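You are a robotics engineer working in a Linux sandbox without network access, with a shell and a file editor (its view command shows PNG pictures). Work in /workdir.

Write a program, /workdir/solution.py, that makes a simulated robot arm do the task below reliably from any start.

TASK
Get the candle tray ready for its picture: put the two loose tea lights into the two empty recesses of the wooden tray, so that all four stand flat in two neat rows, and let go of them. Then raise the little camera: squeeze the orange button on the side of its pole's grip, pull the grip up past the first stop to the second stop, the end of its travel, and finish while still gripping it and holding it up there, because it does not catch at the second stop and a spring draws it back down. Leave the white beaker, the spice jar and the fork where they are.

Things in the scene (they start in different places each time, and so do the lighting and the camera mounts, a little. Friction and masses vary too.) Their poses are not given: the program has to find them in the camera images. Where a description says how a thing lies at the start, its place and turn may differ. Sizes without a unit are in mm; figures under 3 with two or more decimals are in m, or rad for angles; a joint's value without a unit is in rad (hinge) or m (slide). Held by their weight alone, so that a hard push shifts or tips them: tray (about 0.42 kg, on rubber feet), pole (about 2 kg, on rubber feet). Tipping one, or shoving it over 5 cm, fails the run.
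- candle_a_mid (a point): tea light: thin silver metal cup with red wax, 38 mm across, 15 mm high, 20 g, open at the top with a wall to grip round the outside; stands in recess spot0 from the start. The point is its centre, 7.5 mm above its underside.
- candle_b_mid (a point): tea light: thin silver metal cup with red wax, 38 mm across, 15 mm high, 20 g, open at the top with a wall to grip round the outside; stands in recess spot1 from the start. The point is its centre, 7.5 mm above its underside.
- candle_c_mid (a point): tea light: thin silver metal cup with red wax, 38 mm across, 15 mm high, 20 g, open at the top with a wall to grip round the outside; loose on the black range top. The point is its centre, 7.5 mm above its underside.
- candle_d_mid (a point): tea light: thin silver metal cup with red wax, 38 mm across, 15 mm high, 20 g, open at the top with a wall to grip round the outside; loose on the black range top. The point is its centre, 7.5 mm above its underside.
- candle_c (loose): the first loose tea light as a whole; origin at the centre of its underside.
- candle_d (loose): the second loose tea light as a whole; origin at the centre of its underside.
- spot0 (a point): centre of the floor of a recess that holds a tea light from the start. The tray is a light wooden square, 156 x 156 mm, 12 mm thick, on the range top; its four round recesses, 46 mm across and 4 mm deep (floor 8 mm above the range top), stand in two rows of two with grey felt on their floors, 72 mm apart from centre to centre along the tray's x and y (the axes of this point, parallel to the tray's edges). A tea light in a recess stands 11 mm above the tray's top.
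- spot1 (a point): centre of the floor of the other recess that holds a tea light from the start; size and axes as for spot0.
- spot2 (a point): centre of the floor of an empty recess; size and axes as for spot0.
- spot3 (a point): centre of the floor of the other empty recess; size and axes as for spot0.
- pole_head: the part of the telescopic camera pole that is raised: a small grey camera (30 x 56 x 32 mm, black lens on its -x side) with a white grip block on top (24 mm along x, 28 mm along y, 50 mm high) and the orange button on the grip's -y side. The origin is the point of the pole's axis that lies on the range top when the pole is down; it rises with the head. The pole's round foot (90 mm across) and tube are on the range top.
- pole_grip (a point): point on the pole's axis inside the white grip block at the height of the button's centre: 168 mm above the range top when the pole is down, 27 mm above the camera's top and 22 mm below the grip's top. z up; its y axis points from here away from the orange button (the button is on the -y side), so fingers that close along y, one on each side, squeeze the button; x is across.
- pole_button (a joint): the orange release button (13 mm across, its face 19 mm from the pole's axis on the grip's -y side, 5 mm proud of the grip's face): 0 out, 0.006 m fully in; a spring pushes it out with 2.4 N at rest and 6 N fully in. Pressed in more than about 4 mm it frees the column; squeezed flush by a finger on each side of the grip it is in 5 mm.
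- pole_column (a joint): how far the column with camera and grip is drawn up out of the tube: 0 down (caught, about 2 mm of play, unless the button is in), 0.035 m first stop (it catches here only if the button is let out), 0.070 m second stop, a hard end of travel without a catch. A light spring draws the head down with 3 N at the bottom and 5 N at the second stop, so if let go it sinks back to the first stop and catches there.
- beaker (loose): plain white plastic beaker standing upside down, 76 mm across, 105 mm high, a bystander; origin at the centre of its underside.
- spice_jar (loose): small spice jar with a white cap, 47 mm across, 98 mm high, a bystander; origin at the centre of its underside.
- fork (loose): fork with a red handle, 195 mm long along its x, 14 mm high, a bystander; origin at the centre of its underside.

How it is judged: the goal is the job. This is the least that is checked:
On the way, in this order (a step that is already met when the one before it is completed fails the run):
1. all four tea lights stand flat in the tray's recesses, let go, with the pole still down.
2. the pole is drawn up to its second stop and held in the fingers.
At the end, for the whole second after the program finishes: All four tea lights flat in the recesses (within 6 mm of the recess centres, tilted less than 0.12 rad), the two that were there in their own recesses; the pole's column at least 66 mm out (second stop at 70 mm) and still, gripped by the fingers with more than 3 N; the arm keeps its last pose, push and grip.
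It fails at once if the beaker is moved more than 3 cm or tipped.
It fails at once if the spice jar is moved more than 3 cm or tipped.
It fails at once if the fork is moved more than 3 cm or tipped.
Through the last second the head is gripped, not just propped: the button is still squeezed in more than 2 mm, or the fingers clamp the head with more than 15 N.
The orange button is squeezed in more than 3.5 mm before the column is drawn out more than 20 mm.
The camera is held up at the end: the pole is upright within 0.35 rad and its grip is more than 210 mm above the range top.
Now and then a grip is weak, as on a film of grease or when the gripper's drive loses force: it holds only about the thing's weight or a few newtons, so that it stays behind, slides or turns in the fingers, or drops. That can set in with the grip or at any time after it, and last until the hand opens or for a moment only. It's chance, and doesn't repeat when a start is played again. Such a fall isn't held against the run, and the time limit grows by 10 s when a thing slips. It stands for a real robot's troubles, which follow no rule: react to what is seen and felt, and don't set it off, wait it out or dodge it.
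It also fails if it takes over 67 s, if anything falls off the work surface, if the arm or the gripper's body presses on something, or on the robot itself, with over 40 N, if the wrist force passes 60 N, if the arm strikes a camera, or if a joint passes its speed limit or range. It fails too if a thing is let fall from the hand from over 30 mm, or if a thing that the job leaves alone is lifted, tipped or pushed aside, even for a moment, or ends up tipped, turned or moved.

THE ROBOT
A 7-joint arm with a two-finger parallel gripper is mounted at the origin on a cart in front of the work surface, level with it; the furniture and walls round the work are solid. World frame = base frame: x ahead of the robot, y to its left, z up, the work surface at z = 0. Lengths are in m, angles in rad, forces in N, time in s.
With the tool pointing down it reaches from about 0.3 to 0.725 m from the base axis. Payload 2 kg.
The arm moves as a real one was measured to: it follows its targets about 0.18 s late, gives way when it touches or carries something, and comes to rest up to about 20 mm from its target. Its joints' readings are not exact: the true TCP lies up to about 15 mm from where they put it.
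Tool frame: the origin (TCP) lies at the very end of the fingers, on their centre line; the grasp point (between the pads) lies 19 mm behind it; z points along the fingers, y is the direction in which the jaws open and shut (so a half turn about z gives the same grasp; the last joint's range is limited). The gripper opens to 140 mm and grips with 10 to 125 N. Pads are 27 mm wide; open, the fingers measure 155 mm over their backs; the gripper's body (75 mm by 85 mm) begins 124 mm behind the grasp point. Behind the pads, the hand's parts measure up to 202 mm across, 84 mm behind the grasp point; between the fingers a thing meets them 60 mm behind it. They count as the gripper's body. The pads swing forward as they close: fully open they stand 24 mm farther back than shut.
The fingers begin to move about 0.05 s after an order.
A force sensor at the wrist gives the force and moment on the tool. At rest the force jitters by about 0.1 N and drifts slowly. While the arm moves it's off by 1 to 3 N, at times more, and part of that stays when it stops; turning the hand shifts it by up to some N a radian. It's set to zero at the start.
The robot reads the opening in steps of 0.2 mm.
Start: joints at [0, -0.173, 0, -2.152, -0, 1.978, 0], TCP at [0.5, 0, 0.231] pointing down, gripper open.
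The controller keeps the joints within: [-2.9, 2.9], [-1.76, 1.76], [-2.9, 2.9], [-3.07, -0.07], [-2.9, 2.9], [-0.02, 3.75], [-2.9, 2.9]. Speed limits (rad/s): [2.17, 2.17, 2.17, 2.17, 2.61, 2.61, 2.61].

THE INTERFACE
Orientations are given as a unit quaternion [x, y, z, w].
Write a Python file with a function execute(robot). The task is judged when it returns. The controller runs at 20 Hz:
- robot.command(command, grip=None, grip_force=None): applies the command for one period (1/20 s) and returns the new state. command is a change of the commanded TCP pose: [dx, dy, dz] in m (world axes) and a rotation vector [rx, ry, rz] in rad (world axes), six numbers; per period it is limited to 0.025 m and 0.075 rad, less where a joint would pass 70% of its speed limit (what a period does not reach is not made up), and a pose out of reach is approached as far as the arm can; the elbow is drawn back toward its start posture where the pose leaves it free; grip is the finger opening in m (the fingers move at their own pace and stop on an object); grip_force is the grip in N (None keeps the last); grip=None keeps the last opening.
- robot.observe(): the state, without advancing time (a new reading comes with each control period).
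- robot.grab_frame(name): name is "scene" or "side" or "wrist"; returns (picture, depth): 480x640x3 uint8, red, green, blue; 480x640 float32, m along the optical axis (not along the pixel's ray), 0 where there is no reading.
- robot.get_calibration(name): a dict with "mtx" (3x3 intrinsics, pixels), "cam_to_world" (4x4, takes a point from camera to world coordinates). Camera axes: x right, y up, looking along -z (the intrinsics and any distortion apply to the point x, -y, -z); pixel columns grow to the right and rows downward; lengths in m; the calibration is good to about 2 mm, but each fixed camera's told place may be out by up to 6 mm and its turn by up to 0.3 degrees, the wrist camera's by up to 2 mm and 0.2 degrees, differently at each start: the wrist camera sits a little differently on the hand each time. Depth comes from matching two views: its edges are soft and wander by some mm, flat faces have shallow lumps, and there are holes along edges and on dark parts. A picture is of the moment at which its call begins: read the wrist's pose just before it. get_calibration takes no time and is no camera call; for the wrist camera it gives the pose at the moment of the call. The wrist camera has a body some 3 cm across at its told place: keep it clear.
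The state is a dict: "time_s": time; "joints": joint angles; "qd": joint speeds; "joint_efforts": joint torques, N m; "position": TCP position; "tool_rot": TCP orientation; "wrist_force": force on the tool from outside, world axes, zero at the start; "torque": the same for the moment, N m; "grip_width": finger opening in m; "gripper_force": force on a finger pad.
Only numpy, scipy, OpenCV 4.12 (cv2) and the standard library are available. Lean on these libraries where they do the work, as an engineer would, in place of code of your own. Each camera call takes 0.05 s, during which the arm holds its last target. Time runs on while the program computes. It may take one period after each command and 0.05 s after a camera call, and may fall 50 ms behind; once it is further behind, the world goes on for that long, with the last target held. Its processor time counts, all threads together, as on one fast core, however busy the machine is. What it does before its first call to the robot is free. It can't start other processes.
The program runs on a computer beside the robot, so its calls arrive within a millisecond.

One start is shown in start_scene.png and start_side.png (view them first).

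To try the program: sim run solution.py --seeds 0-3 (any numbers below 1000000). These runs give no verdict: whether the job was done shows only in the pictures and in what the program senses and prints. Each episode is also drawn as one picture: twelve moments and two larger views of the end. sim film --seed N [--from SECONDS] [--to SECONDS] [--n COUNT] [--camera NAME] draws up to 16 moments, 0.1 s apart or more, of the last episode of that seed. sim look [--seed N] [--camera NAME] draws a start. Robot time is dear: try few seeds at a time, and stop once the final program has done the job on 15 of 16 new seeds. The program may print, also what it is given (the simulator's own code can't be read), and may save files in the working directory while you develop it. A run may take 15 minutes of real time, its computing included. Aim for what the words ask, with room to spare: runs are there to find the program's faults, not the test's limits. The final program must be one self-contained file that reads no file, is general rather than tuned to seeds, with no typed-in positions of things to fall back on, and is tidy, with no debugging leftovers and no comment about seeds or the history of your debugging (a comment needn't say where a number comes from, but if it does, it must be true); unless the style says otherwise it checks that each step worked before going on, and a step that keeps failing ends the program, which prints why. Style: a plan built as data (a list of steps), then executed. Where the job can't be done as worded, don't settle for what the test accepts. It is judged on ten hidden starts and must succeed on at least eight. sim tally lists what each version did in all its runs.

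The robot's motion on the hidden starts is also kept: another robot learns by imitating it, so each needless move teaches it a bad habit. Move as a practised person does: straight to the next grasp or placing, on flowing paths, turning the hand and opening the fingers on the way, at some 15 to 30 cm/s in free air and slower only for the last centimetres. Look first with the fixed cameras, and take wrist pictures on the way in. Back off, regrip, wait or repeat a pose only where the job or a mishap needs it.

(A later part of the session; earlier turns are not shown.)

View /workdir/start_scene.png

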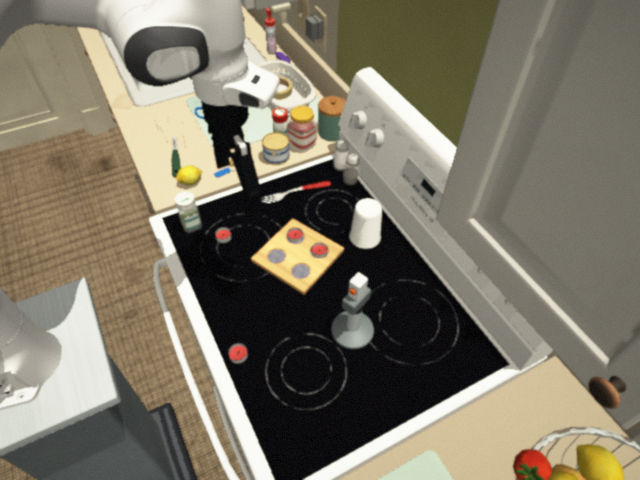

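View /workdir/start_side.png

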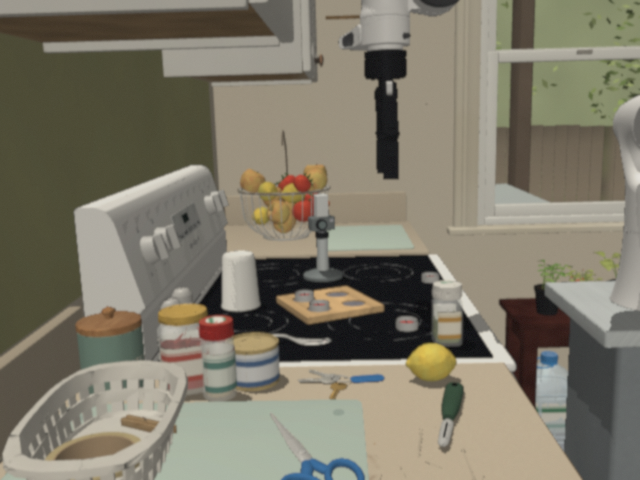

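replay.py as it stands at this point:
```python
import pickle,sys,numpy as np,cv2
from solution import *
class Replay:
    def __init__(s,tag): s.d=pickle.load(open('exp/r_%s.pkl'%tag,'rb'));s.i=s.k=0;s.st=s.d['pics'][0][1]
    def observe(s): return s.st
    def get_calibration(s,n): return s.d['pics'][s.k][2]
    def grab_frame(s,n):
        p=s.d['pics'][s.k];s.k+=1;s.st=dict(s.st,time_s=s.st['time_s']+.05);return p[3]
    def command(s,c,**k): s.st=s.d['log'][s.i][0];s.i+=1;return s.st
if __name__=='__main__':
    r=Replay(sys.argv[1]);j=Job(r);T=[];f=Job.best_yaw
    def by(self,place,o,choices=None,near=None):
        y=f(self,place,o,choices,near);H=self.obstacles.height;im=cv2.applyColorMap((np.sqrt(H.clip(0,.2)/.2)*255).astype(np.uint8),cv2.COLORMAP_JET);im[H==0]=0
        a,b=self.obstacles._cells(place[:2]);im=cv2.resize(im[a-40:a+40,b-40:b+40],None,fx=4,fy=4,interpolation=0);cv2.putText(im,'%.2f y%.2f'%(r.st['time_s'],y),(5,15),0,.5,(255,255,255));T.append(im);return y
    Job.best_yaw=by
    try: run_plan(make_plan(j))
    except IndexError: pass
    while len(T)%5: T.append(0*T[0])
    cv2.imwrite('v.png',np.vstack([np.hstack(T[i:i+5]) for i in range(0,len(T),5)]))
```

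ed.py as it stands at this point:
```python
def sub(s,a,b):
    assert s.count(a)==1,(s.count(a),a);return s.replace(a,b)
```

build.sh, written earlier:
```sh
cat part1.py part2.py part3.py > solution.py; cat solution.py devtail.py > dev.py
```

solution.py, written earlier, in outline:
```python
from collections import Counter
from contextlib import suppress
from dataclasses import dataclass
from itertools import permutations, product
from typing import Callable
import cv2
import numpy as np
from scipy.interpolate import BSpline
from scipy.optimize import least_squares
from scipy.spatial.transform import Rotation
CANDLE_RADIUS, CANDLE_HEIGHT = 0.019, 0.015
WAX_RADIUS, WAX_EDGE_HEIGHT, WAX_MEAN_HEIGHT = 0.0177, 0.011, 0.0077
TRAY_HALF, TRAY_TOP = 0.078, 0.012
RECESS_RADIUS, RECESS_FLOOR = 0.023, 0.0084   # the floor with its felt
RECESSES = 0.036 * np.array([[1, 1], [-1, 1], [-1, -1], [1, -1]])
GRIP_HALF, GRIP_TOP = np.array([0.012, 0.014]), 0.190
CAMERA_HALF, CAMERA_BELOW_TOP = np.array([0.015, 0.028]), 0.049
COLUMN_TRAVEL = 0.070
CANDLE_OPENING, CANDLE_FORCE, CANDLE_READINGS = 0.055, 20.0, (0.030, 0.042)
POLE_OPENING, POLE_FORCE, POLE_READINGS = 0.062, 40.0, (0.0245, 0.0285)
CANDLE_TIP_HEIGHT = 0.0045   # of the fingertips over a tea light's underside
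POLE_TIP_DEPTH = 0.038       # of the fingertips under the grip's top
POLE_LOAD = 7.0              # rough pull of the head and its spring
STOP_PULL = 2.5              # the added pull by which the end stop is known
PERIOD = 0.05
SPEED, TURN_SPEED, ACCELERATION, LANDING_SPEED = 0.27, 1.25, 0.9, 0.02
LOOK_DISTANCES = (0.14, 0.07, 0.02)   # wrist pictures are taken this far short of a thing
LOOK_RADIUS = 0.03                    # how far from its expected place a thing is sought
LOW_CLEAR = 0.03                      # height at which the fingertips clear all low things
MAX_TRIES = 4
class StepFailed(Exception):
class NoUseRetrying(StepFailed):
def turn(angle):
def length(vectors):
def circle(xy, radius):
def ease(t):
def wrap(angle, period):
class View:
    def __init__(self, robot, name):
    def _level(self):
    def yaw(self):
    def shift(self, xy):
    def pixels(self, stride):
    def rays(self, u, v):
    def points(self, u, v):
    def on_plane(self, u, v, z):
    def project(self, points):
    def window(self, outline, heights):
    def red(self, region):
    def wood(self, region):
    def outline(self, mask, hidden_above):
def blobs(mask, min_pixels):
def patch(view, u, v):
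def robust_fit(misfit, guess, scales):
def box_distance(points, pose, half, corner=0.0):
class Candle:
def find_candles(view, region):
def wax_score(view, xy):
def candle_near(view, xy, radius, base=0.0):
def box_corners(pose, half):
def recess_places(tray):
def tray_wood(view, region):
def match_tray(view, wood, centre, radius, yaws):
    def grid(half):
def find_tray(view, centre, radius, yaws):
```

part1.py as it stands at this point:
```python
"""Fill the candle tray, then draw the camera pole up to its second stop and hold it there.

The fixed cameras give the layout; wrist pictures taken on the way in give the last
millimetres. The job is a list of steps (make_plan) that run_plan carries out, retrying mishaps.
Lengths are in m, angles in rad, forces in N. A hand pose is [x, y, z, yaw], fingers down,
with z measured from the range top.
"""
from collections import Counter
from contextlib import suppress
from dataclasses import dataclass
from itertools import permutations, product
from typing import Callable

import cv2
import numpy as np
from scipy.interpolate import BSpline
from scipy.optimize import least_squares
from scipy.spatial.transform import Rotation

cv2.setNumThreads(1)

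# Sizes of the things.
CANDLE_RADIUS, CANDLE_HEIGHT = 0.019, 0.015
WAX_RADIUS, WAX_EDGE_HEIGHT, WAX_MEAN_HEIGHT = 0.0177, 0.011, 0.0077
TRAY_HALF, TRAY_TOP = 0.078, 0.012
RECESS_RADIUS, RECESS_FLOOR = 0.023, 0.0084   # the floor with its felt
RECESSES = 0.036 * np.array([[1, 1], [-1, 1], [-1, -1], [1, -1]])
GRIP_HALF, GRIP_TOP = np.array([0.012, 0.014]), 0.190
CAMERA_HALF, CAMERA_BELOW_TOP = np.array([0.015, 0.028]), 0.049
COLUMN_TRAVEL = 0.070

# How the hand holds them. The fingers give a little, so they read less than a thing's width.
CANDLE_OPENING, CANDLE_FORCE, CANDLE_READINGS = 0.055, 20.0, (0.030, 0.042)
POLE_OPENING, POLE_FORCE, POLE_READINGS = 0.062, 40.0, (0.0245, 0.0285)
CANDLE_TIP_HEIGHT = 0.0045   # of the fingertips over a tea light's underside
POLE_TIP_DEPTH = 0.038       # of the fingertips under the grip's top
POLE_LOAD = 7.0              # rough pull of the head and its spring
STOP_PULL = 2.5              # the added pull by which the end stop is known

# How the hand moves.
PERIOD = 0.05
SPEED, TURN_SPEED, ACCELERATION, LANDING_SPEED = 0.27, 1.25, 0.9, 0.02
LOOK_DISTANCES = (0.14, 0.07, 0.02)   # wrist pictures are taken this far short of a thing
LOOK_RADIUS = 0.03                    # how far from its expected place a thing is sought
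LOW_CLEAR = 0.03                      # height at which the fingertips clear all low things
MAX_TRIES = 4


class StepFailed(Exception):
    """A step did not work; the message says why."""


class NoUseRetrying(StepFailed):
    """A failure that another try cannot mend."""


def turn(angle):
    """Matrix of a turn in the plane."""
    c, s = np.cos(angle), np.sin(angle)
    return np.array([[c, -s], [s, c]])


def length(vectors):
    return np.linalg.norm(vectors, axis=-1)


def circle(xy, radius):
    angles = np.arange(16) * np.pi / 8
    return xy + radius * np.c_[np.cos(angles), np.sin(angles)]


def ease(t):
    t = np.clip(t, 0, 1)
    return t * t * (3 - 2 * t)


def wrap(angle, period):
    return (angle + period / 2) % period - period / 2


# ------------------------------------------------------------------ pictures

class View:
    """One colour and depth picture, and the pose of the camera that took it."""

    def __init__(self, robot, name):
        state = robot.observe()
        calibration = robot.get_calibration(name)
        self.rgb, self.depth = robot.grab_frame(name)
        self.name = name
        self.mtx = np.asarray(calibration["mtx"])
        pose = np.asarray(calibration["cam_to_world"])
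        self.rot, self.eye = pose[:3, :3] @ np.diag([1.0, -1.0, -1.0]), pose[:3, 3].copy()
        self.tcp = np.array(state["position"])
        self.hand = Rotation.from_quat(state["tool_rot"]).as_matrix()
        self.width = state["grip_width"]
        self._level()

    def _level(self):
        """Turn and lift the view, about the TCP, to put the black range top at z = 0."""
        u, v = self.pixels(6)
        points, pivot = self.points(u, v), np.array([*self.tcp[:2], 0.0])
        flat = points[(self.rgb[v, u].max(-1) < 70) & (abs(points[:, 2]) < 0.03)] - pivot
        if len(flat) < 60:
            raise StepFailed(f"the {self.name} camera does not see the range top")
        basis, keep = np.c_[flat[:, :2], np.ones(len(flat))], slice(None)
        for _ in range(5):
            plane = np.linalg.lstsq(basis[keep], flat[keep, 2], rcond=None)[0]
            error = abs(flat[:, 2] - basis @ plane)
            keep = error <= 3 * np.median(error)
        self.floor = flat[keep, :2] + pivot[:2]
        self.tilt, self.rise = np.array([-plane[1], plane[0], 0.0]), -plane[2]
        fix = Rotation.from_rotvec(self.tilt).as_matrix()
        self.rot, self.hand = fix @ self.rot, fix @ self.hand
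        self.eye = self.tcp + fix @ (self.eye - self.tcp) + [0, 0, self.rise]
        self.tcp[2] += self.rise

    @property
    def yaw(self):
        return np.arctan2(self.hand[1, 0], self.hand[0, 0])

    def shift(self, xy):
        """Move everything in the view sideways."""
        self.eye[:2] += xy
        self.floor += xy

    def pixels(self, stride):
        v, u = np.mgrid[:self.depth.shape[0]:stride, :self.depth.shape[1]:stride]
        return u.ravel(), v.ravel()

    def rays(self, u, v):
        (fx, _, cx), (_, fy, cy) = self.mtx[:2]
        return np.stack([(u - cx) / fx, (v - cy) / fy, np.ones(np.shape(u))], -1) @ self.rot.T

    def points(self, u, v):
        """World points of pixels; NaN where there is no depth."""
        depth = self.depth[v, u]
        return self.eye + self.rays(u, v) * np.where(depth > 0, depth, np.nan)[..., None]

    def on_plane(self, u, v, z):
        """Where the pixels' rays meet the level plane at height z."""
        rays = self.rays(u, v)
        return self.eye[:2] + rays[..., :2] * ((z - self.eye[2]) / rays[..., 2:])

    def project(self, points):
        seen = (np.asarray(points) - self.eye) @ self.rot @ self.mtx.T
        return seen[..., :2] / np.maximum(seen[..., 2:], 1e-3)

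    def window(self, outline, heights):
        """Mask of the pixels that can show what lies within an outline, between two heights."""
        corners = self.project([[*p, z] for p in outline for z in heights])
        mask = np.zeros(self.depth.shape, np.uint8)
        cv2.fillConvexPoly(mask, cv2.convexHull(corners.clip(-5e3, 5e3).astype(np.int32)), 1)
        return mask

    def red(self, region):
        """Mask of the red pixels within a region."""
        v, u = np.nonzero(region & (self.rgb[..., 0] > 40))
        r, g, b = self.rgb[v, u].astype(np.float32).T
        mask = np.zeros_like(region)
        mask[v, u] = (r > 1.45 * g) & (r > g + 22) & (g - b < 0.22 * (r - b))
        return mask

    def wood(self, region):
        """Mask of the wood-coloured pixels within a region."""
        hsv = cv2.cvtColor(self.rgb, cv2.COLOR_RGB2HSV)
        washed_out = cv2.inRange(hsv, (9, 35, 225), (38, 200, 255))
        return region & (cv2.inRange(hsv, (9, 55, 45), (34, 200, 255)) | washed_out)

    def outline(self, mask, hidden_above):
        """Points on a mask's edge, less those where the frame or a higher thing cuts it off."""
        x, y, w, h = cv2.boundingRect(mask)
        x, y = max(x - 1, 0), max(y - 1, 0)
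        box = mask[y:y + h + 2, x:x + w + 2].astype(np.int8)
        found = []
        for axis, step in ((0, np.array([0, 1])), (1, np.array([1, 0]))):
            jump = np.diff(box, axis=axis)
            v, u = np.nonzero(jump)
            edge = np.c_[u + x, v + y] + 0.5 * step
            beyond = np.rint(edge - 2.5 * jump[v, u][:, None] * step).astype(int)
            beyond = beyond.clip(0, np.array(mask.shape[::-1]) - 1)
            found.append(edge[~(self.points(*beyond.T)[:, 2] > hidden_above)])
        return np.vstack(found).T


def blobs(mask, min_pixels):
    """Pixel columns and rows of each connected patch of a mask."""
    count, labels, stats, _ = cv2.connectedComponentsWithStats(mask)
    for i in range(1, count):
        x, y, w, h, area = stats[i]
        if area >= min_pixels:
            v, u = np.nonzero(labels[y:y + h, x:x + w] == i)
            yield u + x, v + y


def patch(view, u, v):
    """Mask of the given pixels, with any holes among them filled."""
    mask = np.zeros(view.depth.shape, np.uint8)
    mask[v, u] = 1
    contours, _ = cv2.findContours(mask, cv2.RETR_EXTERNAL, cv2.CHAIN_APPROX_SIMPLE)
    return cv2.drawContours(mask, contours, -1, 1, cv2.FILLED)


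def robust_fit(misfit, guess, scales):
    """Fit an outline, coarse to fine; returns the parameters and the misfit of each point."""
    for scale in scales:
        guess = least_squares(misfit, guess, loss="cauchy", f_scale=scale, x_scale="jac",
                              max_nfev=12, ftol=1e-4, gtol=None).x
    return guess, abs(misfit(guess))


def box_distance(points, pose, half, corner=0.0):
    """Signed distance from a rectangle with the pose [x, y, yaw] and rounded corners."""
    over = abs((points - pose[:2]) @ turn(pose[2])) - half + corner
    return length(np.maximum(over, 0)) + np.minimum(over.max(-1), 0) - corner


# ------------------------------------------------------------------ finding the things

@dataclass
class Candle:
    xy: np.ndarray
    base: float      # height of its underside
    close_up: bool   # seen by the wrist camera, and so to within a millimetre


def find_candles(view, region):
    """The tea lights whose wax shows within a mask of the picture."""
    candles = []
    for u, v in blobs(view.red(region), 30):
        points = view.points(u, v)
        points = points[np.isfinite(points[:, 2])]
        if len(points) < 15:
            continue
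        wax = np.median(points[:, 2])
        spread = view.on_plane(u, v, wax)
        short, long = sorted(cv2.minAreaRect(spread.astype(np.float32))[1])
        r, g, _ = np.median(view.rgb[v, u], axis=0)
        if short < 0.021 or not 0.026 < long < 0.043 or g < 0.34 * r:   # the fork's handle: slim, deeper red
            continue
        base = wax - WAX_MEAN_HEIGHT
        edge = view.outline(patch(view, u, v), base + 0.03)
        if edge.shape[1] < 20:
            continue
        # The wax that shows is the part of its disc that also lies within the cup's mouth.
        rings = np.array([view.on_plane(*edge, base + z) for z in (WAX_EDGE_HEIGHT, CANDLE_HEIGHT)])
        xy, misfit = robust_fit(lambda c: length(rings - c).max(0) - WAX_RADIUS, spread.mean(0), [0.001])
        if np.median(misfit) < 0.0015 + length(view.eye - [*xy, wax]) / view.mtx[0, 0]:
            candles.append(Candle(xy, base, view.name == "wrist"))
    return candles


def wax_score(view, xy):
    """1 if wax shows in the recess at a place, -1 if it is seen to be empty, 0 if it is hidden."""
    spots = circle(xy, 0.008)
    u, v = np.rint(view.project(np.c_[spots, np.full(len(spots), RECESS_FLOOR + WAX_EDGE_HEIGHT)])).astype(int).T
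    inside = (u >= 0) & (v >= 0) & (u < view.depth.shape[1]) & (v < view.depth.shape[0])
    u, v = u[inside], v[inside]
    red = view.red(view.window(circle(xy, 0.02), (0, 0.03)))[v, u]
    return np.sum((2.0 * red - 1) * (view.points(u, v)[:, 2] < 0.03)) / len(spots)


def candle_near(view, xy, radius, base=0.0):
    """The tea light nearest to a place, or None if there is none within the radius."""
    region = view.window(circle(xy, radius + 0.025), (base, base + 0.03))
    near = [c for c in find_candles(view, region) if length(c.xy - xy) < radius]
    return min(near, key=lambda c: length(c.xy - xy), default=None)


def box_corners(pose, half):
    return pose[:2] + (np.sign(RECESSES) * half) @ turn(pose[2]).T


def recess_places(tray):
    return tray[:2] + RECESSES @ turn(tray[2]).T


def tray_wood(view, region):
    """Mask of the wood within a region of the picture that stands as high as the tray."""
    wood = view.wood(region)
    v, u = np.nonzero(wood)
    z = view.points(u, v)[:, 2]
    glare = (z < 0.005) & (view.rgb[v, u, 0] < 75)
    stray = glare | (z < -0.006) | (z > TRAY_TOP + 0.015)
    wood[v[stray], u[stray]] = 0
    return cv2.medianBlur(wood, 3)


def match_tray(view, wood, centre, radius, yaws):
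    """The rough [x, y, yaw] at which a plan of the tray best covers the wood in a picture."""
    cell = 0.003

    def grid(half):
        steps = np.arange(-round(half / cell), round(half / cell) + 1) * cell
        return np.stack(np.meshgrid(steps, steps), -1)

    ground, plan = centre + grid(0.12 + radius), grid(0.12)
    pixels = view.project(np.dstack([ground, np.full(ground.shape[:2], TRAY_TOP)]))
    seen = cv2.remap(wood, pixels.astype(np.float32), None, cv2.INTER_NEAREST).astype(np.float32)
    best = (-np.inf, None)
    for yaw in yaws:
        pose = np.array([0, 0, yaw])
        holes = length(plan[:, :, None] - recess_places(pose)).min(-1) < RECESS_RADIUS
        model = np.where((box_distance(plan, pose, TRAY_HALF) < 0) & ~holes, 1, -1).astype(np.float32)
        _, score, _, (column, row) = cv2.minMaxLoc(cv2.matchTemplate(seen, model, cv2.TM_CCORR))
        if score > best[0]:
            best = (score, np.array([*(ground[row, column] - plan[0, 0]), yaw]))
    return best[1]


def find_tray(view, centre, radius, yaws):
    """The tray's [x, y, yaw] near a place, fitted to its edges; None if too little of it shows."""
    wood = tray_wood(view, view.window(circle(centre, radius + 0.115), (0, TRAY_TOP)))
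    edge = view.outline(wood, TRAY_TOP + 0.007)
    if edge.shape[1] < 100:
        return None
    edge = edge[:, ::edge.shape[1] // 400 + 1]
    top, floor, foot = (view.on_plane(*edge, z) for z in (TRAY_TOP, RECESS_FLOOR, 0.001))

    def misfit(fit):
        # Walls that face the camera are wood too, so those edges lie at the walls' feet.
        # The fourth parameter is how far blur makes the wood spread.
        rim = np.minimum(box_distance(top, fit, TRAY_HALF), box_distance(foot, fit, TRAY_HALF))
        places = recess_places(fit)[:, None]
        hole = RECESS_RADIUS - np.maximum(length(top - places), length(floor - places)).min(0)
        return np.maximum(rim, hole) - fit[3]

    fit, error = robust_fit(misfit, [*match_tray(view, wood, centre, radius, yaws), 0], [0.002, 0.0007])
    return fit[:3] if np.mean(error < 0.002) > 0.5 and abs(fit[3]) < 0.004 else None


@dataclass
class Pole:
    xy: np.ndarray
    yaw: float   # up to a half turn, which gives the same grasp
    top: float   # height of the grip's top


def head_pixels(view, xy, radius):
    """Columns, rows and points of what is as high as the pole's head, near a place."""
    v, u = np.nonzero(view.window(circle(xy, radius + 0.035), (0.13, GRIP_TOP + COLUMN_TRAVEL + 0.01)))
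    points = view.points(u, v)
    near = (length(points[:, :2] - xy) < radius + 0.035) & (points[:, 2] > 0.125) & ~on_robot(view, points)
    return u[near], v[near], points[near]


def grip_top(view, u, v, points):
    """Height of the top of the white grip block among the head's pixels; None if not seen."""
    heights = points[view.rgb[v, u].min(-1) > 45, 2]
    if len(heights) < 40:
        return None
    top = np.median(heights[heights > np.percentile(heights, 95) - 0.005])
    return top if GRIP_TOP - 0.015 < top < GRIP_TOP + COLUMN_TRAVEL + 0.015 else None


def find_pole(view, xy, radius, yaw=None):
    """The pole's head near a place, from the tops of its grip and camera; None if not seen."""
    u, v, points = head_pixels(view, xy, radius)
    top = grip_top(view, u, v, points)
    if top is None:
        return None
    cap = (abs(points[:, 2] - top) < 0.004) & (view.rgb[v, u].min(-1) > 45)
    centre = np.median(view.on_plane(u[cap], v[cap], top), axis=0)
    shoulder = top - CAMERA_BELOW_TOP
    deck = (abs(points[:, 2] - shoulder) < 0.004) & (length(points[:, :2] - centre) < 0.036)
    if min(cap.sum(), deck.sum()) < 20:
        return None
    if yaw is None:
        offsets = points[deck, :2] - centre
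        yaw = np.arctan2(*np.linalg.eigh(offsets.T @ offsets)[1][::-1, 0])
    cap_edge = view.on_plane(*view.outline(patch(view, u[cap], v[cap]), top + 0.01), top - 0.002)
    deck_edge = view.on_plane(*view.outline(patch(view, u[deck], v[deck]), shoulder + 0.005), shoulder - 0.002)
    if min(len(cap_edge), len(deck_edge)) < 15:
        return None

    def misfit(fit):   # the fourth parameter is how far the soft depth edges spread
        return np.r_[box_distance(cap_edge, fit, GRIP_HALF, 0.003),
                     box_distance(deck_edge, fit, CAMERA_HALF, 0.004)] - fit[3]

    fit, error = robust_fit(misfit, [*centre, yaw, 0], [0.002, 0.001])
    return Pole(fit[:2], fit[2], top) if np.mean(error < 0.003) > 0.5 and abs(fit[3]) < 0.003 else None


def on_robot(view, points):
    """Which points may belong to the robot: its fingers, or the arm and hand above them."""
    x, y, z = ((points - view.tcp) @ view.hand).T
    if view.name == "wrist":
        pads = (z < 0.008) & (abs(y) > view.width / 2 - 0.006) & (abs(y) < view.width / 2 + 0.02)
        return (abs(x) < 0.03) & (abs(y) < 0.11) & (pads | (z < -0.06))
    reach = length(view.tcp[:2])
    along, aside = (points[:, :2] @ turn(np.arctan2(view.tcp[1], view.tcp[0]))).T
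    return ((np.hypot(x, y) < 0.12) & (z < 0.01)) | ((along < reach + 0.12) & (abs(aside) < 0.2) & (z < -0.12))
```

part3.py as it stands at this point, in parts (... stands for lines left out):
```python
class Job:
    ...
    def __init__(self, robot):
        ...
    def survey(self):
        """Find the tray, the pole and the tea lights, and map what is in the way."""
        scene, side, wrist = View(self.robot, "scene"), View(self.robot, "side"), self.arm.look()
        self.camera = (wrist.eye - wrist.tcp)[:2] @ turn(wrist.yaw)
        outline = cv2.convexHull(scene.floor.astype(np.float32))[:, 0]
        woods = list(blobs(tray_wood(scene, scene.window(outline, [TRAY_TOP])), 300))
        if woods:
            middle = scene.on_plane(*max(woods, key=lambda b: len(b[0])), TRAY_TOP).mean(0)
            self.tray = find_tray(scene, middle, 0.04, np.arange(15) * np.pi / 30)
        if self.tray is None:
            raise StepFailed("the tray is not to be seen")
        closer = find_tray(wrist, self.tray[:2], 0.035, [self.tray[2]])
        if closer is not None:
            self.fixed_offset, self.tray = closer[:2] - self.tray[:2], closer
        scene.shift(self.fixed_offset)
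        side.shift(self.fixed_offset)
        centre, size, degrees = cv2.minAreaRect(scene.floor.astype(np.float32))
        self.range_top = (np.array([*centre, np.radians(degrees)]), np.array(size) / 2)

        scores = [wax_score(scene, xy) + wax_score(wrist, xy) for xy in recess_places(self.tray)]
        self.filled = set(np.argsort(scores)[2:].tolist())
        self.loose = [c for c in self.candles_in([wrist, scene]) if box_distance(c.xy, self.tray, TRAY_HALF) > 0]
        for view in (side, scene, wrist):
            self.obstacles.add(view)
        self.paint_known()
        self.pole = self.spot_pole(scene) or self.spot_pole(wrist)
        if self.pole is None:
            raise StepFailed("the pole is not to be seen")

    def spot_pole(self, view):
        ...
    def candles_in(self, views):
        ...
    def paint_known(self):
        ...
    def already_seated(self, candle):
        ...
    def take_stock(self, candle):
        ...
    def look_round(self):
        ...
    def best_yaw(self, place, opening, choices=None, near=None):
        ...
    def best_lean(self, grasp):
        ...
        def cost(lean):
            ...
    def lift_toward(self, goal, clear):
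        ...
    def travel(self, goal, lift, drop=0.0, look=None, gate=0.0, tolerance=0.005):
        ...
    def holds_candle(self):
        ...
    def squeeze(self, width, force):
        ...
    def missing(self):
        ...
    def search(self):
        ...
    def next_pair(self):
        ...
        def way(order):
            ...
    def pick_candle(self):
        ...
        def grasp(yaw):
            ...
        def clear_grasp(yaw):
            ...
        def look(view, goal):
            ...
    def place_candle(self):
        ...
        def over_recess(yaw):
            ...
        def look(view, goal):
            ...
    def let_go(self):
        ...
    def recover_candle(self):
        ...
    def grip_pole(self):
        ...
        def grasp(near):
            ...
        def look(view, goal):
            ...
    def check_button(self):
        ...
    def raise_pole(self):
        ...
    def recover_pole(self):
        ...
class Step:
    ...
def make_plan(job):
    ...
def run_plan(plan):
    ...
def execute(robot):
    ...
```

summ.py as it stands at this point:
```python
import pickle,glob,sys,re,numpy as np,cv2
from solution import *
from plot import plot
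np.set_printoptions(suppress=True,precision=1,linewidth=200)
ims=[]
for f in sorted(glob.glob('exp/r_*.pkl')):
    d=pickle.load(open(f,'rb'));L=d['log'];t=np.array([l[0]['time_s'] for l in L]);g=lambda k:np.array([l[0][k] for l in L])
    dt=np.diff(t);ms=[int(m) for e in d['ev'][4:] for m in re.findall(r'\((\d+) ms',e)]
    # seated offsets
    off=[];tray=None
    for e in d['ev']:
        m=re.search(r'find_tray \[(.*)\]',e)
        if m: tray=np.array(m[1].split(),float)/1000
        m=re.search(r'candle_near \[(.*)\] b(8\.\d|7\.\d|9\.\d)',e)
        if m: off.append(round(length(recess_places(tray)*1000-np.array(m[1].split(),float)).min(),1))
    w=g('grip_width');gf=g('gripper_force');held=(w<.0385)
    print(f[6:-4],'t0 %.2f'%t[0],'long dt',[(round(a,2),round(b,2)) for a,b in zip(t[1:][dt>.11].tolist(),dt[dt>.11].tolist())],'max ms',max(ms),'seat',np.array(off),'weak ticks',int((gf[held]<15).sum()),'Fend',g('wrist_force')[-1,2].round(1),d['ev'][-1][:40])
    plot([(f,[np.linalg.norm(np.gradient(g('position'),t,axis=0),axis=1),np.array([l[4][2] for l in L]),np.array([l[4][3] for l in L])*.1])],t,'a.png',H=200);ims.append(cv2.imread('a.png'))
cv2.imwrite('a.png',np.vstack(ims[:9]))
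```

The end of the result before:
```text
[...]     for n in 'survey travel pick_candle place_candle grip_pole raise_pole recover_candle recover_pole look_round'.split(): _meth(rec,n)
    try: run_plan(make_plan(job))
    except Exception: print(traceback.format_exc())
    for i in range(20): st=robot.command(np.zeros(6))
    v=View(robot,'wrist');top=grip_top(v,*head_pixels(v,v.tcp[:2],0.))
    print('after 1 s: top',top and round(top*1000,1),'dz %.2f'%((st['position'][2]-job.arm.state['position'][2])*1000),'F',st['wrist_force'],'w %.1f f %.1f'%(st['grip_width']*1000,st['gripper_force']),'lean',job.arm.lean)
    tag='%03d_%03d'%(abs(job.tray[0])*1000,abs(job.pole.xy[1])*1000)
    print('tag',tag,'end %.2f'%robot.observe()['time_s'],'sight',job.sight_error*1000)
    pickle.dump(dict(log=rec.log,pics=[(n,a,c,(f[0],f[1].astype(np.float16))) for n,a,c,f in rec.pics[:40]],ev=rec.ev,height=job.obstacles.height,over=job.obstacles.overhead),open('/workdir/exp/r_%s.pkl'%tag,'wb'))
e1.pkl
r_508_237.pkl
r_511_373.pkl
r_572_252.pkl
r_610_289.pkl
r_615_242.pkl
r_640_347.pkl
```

```bash
cd /workdir && cat > t35.py <<'E'
import sys
from replay import *
import solution as S
r=Replay(sys.argv[1])
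print([ (p[0],round(p[1]['time_s'],2)) for p in r.d['pics'][:8]])
ims=[]
orig=S.robust_fit
def rf(m,g,s):
    f,e=orig(m,g,s);print('  fit',np.round(f,4),'n',len(e),'inl',np.mean(e<.002),'med',np.median(e));return f,e
S.robust_fit=rf
for k in (0,3):
    r.k=k;r.st=r.d['pics'][k][1]
    if r.d['pics'][k][0]!='scene':continue
    sc=View(r,'scene');sc.depth=sc.depth.astype(np.float32)
    outline=cv2.convexHull(sc.floor.astype(np.float32))[:,0]
    w=tray_wood(sc,sc.window(outline,[TRAY_TOP]))
    woods=list(blobs(w,300));print([len(b[0]) for b in woods])
    mid=sc.on_plane(*max(woods,key=lambda b:len(b[0])),TRAY_TOP).mean(0);print(mid)
    print(find_tray(sc,mid,.04,np.arange(15)*np.pi/30))
    im=sc.rgb[...,::-1].copy();im2=im.copy();im2[w>0]=(255,0,255);ims.append(np.hstack([im,im2]))
cv2.imwrite('v.png',np.vstack(ims))
E
python3 t35.py 508_237
```

View /workdir/v.png

```text
[('scene', 0.0), ('side', 0.05), ('wrist', 0.1), ('scene', 0.2), ('side', 0.25), ('wrist', 0.3), ('wrist', 1.07), ('wrist', 1.32)]
[3787, 10635]
[ 0.79180185 -0.55166188]
  fit [ 0.8396 -0.5996  1.5427  0.0219] n 251 inl 0.3346613545816733 med 0.014311370377009636
None
[3773]
[ 0.50486207 -0.14187193]
  fit [ 5.091e-01 -1.352e-01  5.580e-01  2.000e-04] n 320 inl 0.778125 med 0.0008461642703476019
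[ 0.50911175 -0.13523998  0.5579985 ]
```

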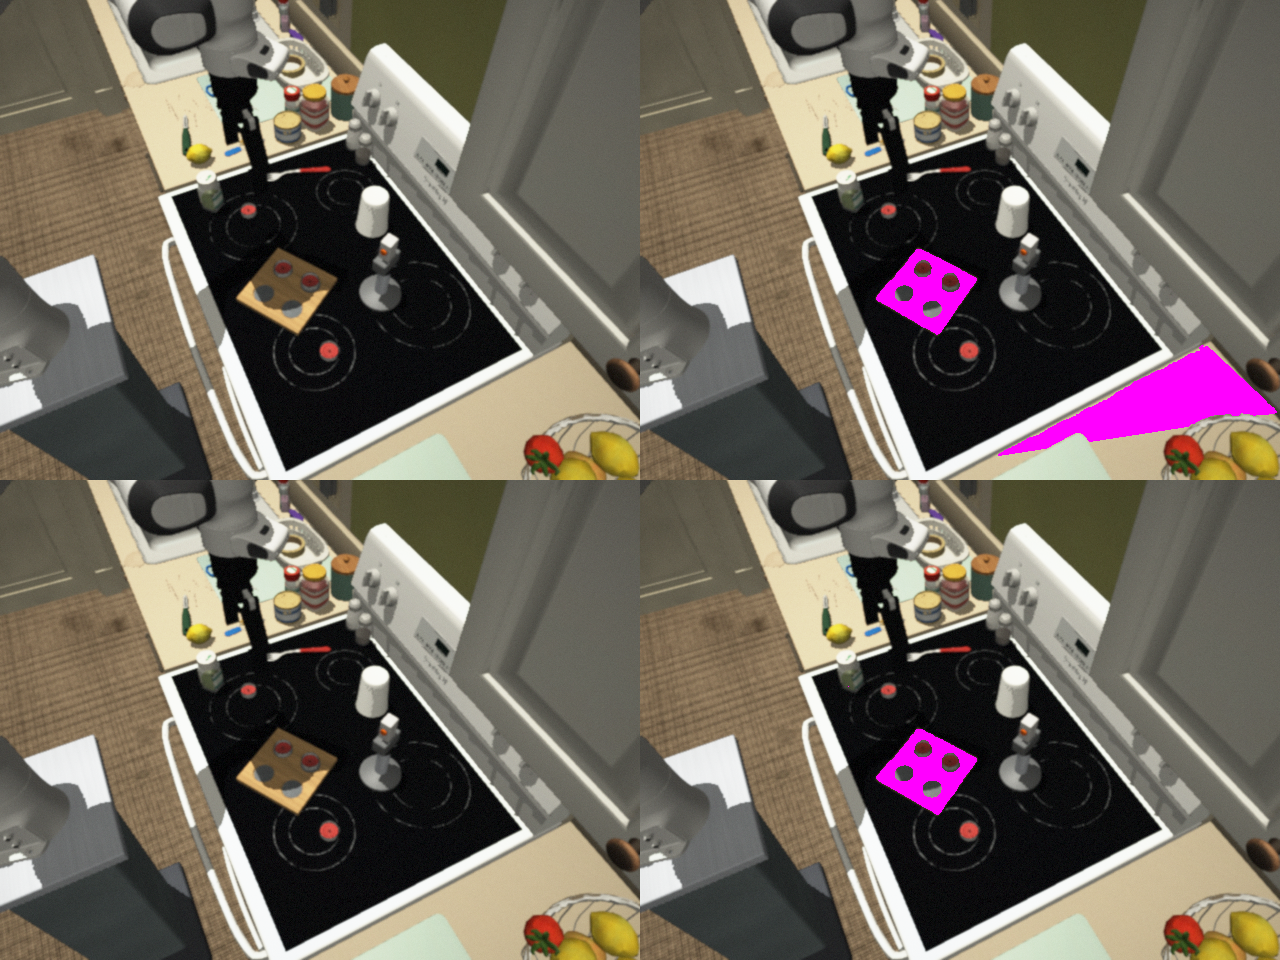

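```bash
cd /workdir && cat > e1.py <<'E'
from ed import sub
s=open('part1.py').read()
s=sub(s,'''        flat = points[(self.rgb[v, u].max(-1) < 70) & (abs(points[:, 2]) < 0.03)] - pivot
''','''        dark = (self.rgb[v, u].max(-1) < 70) & (abs(points[:, 2]) < 0.03)
        u, v, flat = u[dark], v[dark], points[dark] - pivot
''')
s=sub(s,'''        self.floor = flat[keep, :2] + pivot[:2]
''','''        self.floor = flat[keep, :2][in_largest_patch(u[keep] // 6, v[keep] // 6)] + pivot[:2]
''')
s=sub(s,'''def patch(view, u, v):
''','''def in_largest_patch(u, v):
    """Which of the given pixels lie in the largest patch that they form, small gaps bridged."""
    mask = np.zeros((v.max() + 1, u.max() + 1), np.uint8)
    mask[v, u] = 1
    labels = cv2.connectedComponents(cv2.dilate(mask, np.ones((2, 2), np.uint8)))[1][v, u]
    return labels == np.bincount(labels).argmax()


def patch(view, u, v):
''')
open('part1.py','w').write(s)
s=open('part3.py').read()
s=sub(s,'''        woods = list(blobs(tray_wood(scene, scene.window(outline, [TRAY_TOP])), 300))
        if woods:
            middle = scene.on_plane(*max(woods, key=lambda b: len(b[0])), TRAY_TOP).mean(0)
            self.tray = find_tray(scene, middle, 0.04, np.arange(15) * np.pi / 30)
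        if self.tray is None:
''','''        woods = sorted(blobs(tray_wood(scene, scene.window(outline, [TRAY_TOP])), 300), key=lambda b: -len(b[0]))
        fits = (find_tray(scene, scene.on_plane(*wood, TRAY_TOP).mean(0), 0.04, np.arange(15) * np.pi / 30)
                for wood in woods)
        self.tray = next((fit for fit in fits if fit is not None), None)
        if self.tray is None:
''')
open('part3.py','w').write(s)
E
python3 e1.py && sh build.sh && python3 t35.py 508_237 && cat ts.py && cat > trt.py <<'E'
import glob
from replay import *
for f in sorted(glob.glob('exp/r_*.pkl')):
    r=Replay(f[6:-4]);j=Job(r);j.survey();print(f,np.round(j.range_top[0],3),np.round(j.range_top[1],3))
E
python3 trt.py; python3 ts.py
```

```text
[('scene', 0.0), ('side', 0.05), ('wrist', 0.1), ('scene', 0.2), ('side', 0.25), ('wrist', 0.3), ('wrist', 1.07), ('wrist', 1.32)]
[3787]
[ 0.50451003 -0.14192299]
  fit [ 5.081e-01 -1.344e-01  5.537e-01  3.000e-04] n 318 inl 0.7861635220125787 med 0.000806046622561063
[ 0.50806759 -0.13440013  0.55369448]
[3773]
[ 0.50486207 -0.14187193]
  fit [ 5.091e-01 -1.352e-01  5.580e-01  2.000e-04] n 320 inl 0.778125 med 0.0008461642703476019
[ 0.50911175 -0.13523998  0.5579985 ]
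import pickle,glob,time,numpy as np,cv2
from solution import *
np.set_printoptions(suppress=True,precision=1,linewidth=200)
class Fake:
    def __init__(s,d): s.d=d
    def observe(s): return s.d['state']
    def get_calibration(s,n): return s.d[n][1]
    def grab_frame(s,n): return s.d[n][0]
tiles=[]
for f in sorted(glob.glob('data/p*.pkl'),key=lambda s:int(s[6:-4])):
    j=Job(Fake(pickle.load(open(f,'rb'))));t=time.time();j.survey();t=time.time()-t
    ob=j.obstacles;im=cv2.applyColorMap((np.sqrt(ob.height.clip(0,.2)/.2)*255).astype(np.uint8),cv2.COLORMAP_JET);im[ob.height==0]=0;im[ob.overhead<.7]|=np.uint8(96)
    im=cv2.resize(im,None,fx=2,fy=2,interpolation=0);px=lambda xy:(((xy-ob.ORIGIN)/ob.CELL*2)[...,::-1]).astype(np.int32)
    def draw(g,o):
        for d in hand_shape(o,j.camera)[0][[1,4,5,8,9]]: cv2.circle(im,tuple(px(g[:2]+turn(g[3])@d[:2]).tolist()),int(d[2]/.002),(255,255,255))
    msg='';t1=time.time()
    def go(g,lift,drop,carry,o=.055):
        global msg
        p=plan_path(ob,hand_shape(o,j.camera,0,carry),j.arm.target,g,lift,drop);j.arm.target=g;cv2.polylines(im,[px(p[:,:2])],False,(255,0,255));draw(g,o);msg+=' |yaw %.1f apex %.0f'%(g[3],p[:,2].max()*1000)
    nl=len(j.loose),sorted(j.filled)
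    while j.loose:
        c,r=j.next_pair();j.loose=[k for k in j.loose if k is not c];ob.paint(circle(c.xy,.026),0);pl=np.r_[c.xy,.0045];go(np.r_[pl,j.best_yaw(pl,.055)],.02*(j.arm.target[2]<.05),.025,False)
        pl=np.r_[recess_places(j.tray)[r],.013];go(np.r_[pl,j.best_yaw(pl,.055)],.02,.025,True,.038);j.filled.add(r);j.paint_known()
    pl=np.r_[j.pole.xy,.152];y=j.arm.target[3]+wrap(j.pole.yaw-j.arm.target[3],np.pi);go(np.r_[pl,j.best_yaw(pl,.062,y+np.pi*np.array([-1,0,1]))],.02,.05,False,.062)
    msg+=' lean %.1f'%j.best_lean(j.arm.target)+' test '+str([round(float(j.best_lean(np.array([x,y,.152,w]))),1) for x,y,w in ((.6,-.32,-.4),(.6,-.32,-1.2),(.65,-.28,-.5),(.57,-.37,-.4),(.62,-.34,-.8))])
    print(len(tiles),'%.2fs %.2fs'%(t,time.time()-t1),nl,msg);tiles.append(im[90:400,140:600].copy())
while len(tiles)%4: tiles.append(0*tiles[0])
cv2.imwrite('v.png',np.vstack([np.hstack(tiles[i:i+4]) for i in range(0,len(tiles),4)]))
0 0.34s 0.11s (2, [2, 3])  |yaw -0.0 apex 230 |yaw -0.0 apex 66 |yaw -0.0 apex 72 |yaw -0.7 apex 74 |yaw -1.1 apex 234 lean 0.0 test [0.2, 0.0, 0.2, 0.1, 0.2]
1 0.36s 0.13s (2, [0, 3])  |yaw 0.3 apex 230 |yaw 0.3 apex 74 |yaw 0.3 apex 103 |yaw 0.3 apex 66 |yaw 1.8 apex 233 lean 0.0 test [0.2, 0.0, 0.1, 0.1, 0.2]
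2 0.34s 0.11s (2, [0, 3])  |yaw -0.0 apex 230 |yaw -0.0 apex 66 |yaw -0.0 apex 72 |yaw -0.0 apex 66 |yaw -1.0 apex 234 lean 0.0 test [0.2, 0.1, 0.2, 0.1, 0.2]
3 0.35s 0.13s (2, [2, 3])  |yaw 0.0 apex 230 |yaw 0.0 apex 66 |yaw -1.0 apex 72 |yaw -1.0 apex 74 |yaw -1.1 apex 234 lean 0.0 test [0.2, 0.0, 0.1, 0.1, 0.2]
4 0.39s 0.12s (2, [2, 3])  |yaw -0.6 apex 230 |yaw -0.6 apex 74 |yaw -0.6 apex 72 |yaw -0.7 apex 74 |yaw -1.0 apex 232 lean 0.0 test [0.2, 0.0, 0.2, 0.1, 0.2]
5 0.33s 0.10s (2, [2, 3])  |yaw 0.0 apex 230 |yaw -0.2 apex 66 |yaw -0.2 apex 72 |yaw -0.2 apex 66 |yaw -1.0 apex 232 lean 0.0 test [0.2, 0.0, 0.1, 0.1, 0.2]
6 0.35s 0.10s (2, [2, 3])  |yaw -0.0 apex 230 |yaw -0.0 apex 66 |yaw -0.0 apex 72 |yaw -0.2 apex 66 |yaw -0.9 apex 232 lean 0.0 test [0.2, 0.1, 0.2, 0.1, 0.2]
7 0.42s 0.15s (2, [0, 3])  |yaw -0.0 apex 230 |yaw -0.0 apex 66 |yaw -0.0 apex 103 |yaw -0.0 apex 110 |yaw -1.1 apex 234 lean 0.0 test [0.2, 0.0, 0.2, 0.1, 0.2]
8 0.39s 0.11s (2, [0, 3])  |yaw -0.5 apex 230 |yaw -0.5 apex 74 |yaw -0.5 apex 72 |yaw -0.5 apex 74 |yaw -0.9 apex 232 lean 0.0 test [0.2, 0.1, 0.2, 0.1, 0.2]
9 0.33s 0.14s (2, [0, 3])  |yaw 0.0 apex 230 |yaw 0.0 apex 74 |yaw 0.0 apex 72 |yaw -0.2 apex 74 |yaw -0.4 apex 236 lean 0.0 test [0.2, 0.0, 0.1, 0.1, 0.2]
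10 0.39s 0.13s (2, [2, 3])  |yaw 0.0 apex 230 |yaw 0.0 apex 66 |yaw 0.0 apex 72 |yaw 0.1 apex 66 |yaw -1.3 apex 232 lean 0.0 test [0.2, 0.0, 0.2, 0.1, 0.2]
11 0.40s 0.12s (2, [0, 3])  |yaw 0.0 apex 230 |yaw 0.0 apex 66 |yaw 0.0 apex 72 |yaw 0.0 apex 74 |yaw -1.3 apex 232 lean 0.0 test [0.2, 0.0, 0.1, 0.1, 0.2]
12 0.30s 0.09s (2, [2, 3])  |yaw -0.0 apex 230 |yaw -0.0 apex 66 |yaw -0.0 apex 72 |yaw 0.1 apex 66 |yaw -1.1 apex 232 lean 0.0 test [0.2, 0.0, 0.1, 0.1, 0.2]
13 0.36s 0.12s (2, [0, 3])  |yaw 0.0 apex 230 |yaw 0.0 apex 66 |yaw 0.0 apex 72 |yaw 0.0 apex 74 |yaw -0.4 apex 232 lean 0.0 test [0.2, 0.0, 0.1, 0.1, 0.2]
Traceback (most recent call last):
  File "/workdir/trt.py", line 4, in <module>
    r=Replay(f[6:-4]);j=Job(r);j.survey();print(f,np.round(j.range_top[0],3),np.round(j.range_top[1],3))
                               ~~~~~~~~^^
  File "/workdir/solution.py", line 795, in survey
    self.obstacles.add(view)
    ~~~~~~~~~~~~~~~~~~^^^^^^
  File "/workdir/solution.py", line 434, in add
    jump = cv2.morphologyEx(view.depth, cv2.MORPH_GRADIENT, np.ones((3, 3), np.uint8))
cv2.error: OpenCV(4.12.0) /io/opencv/modules/imgproc/src/morph.simd.hpp:756: error: (-213:The function/feature is not implemented) Unsupported data type (=7) in function 'getMorphologyRowFilter'
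```

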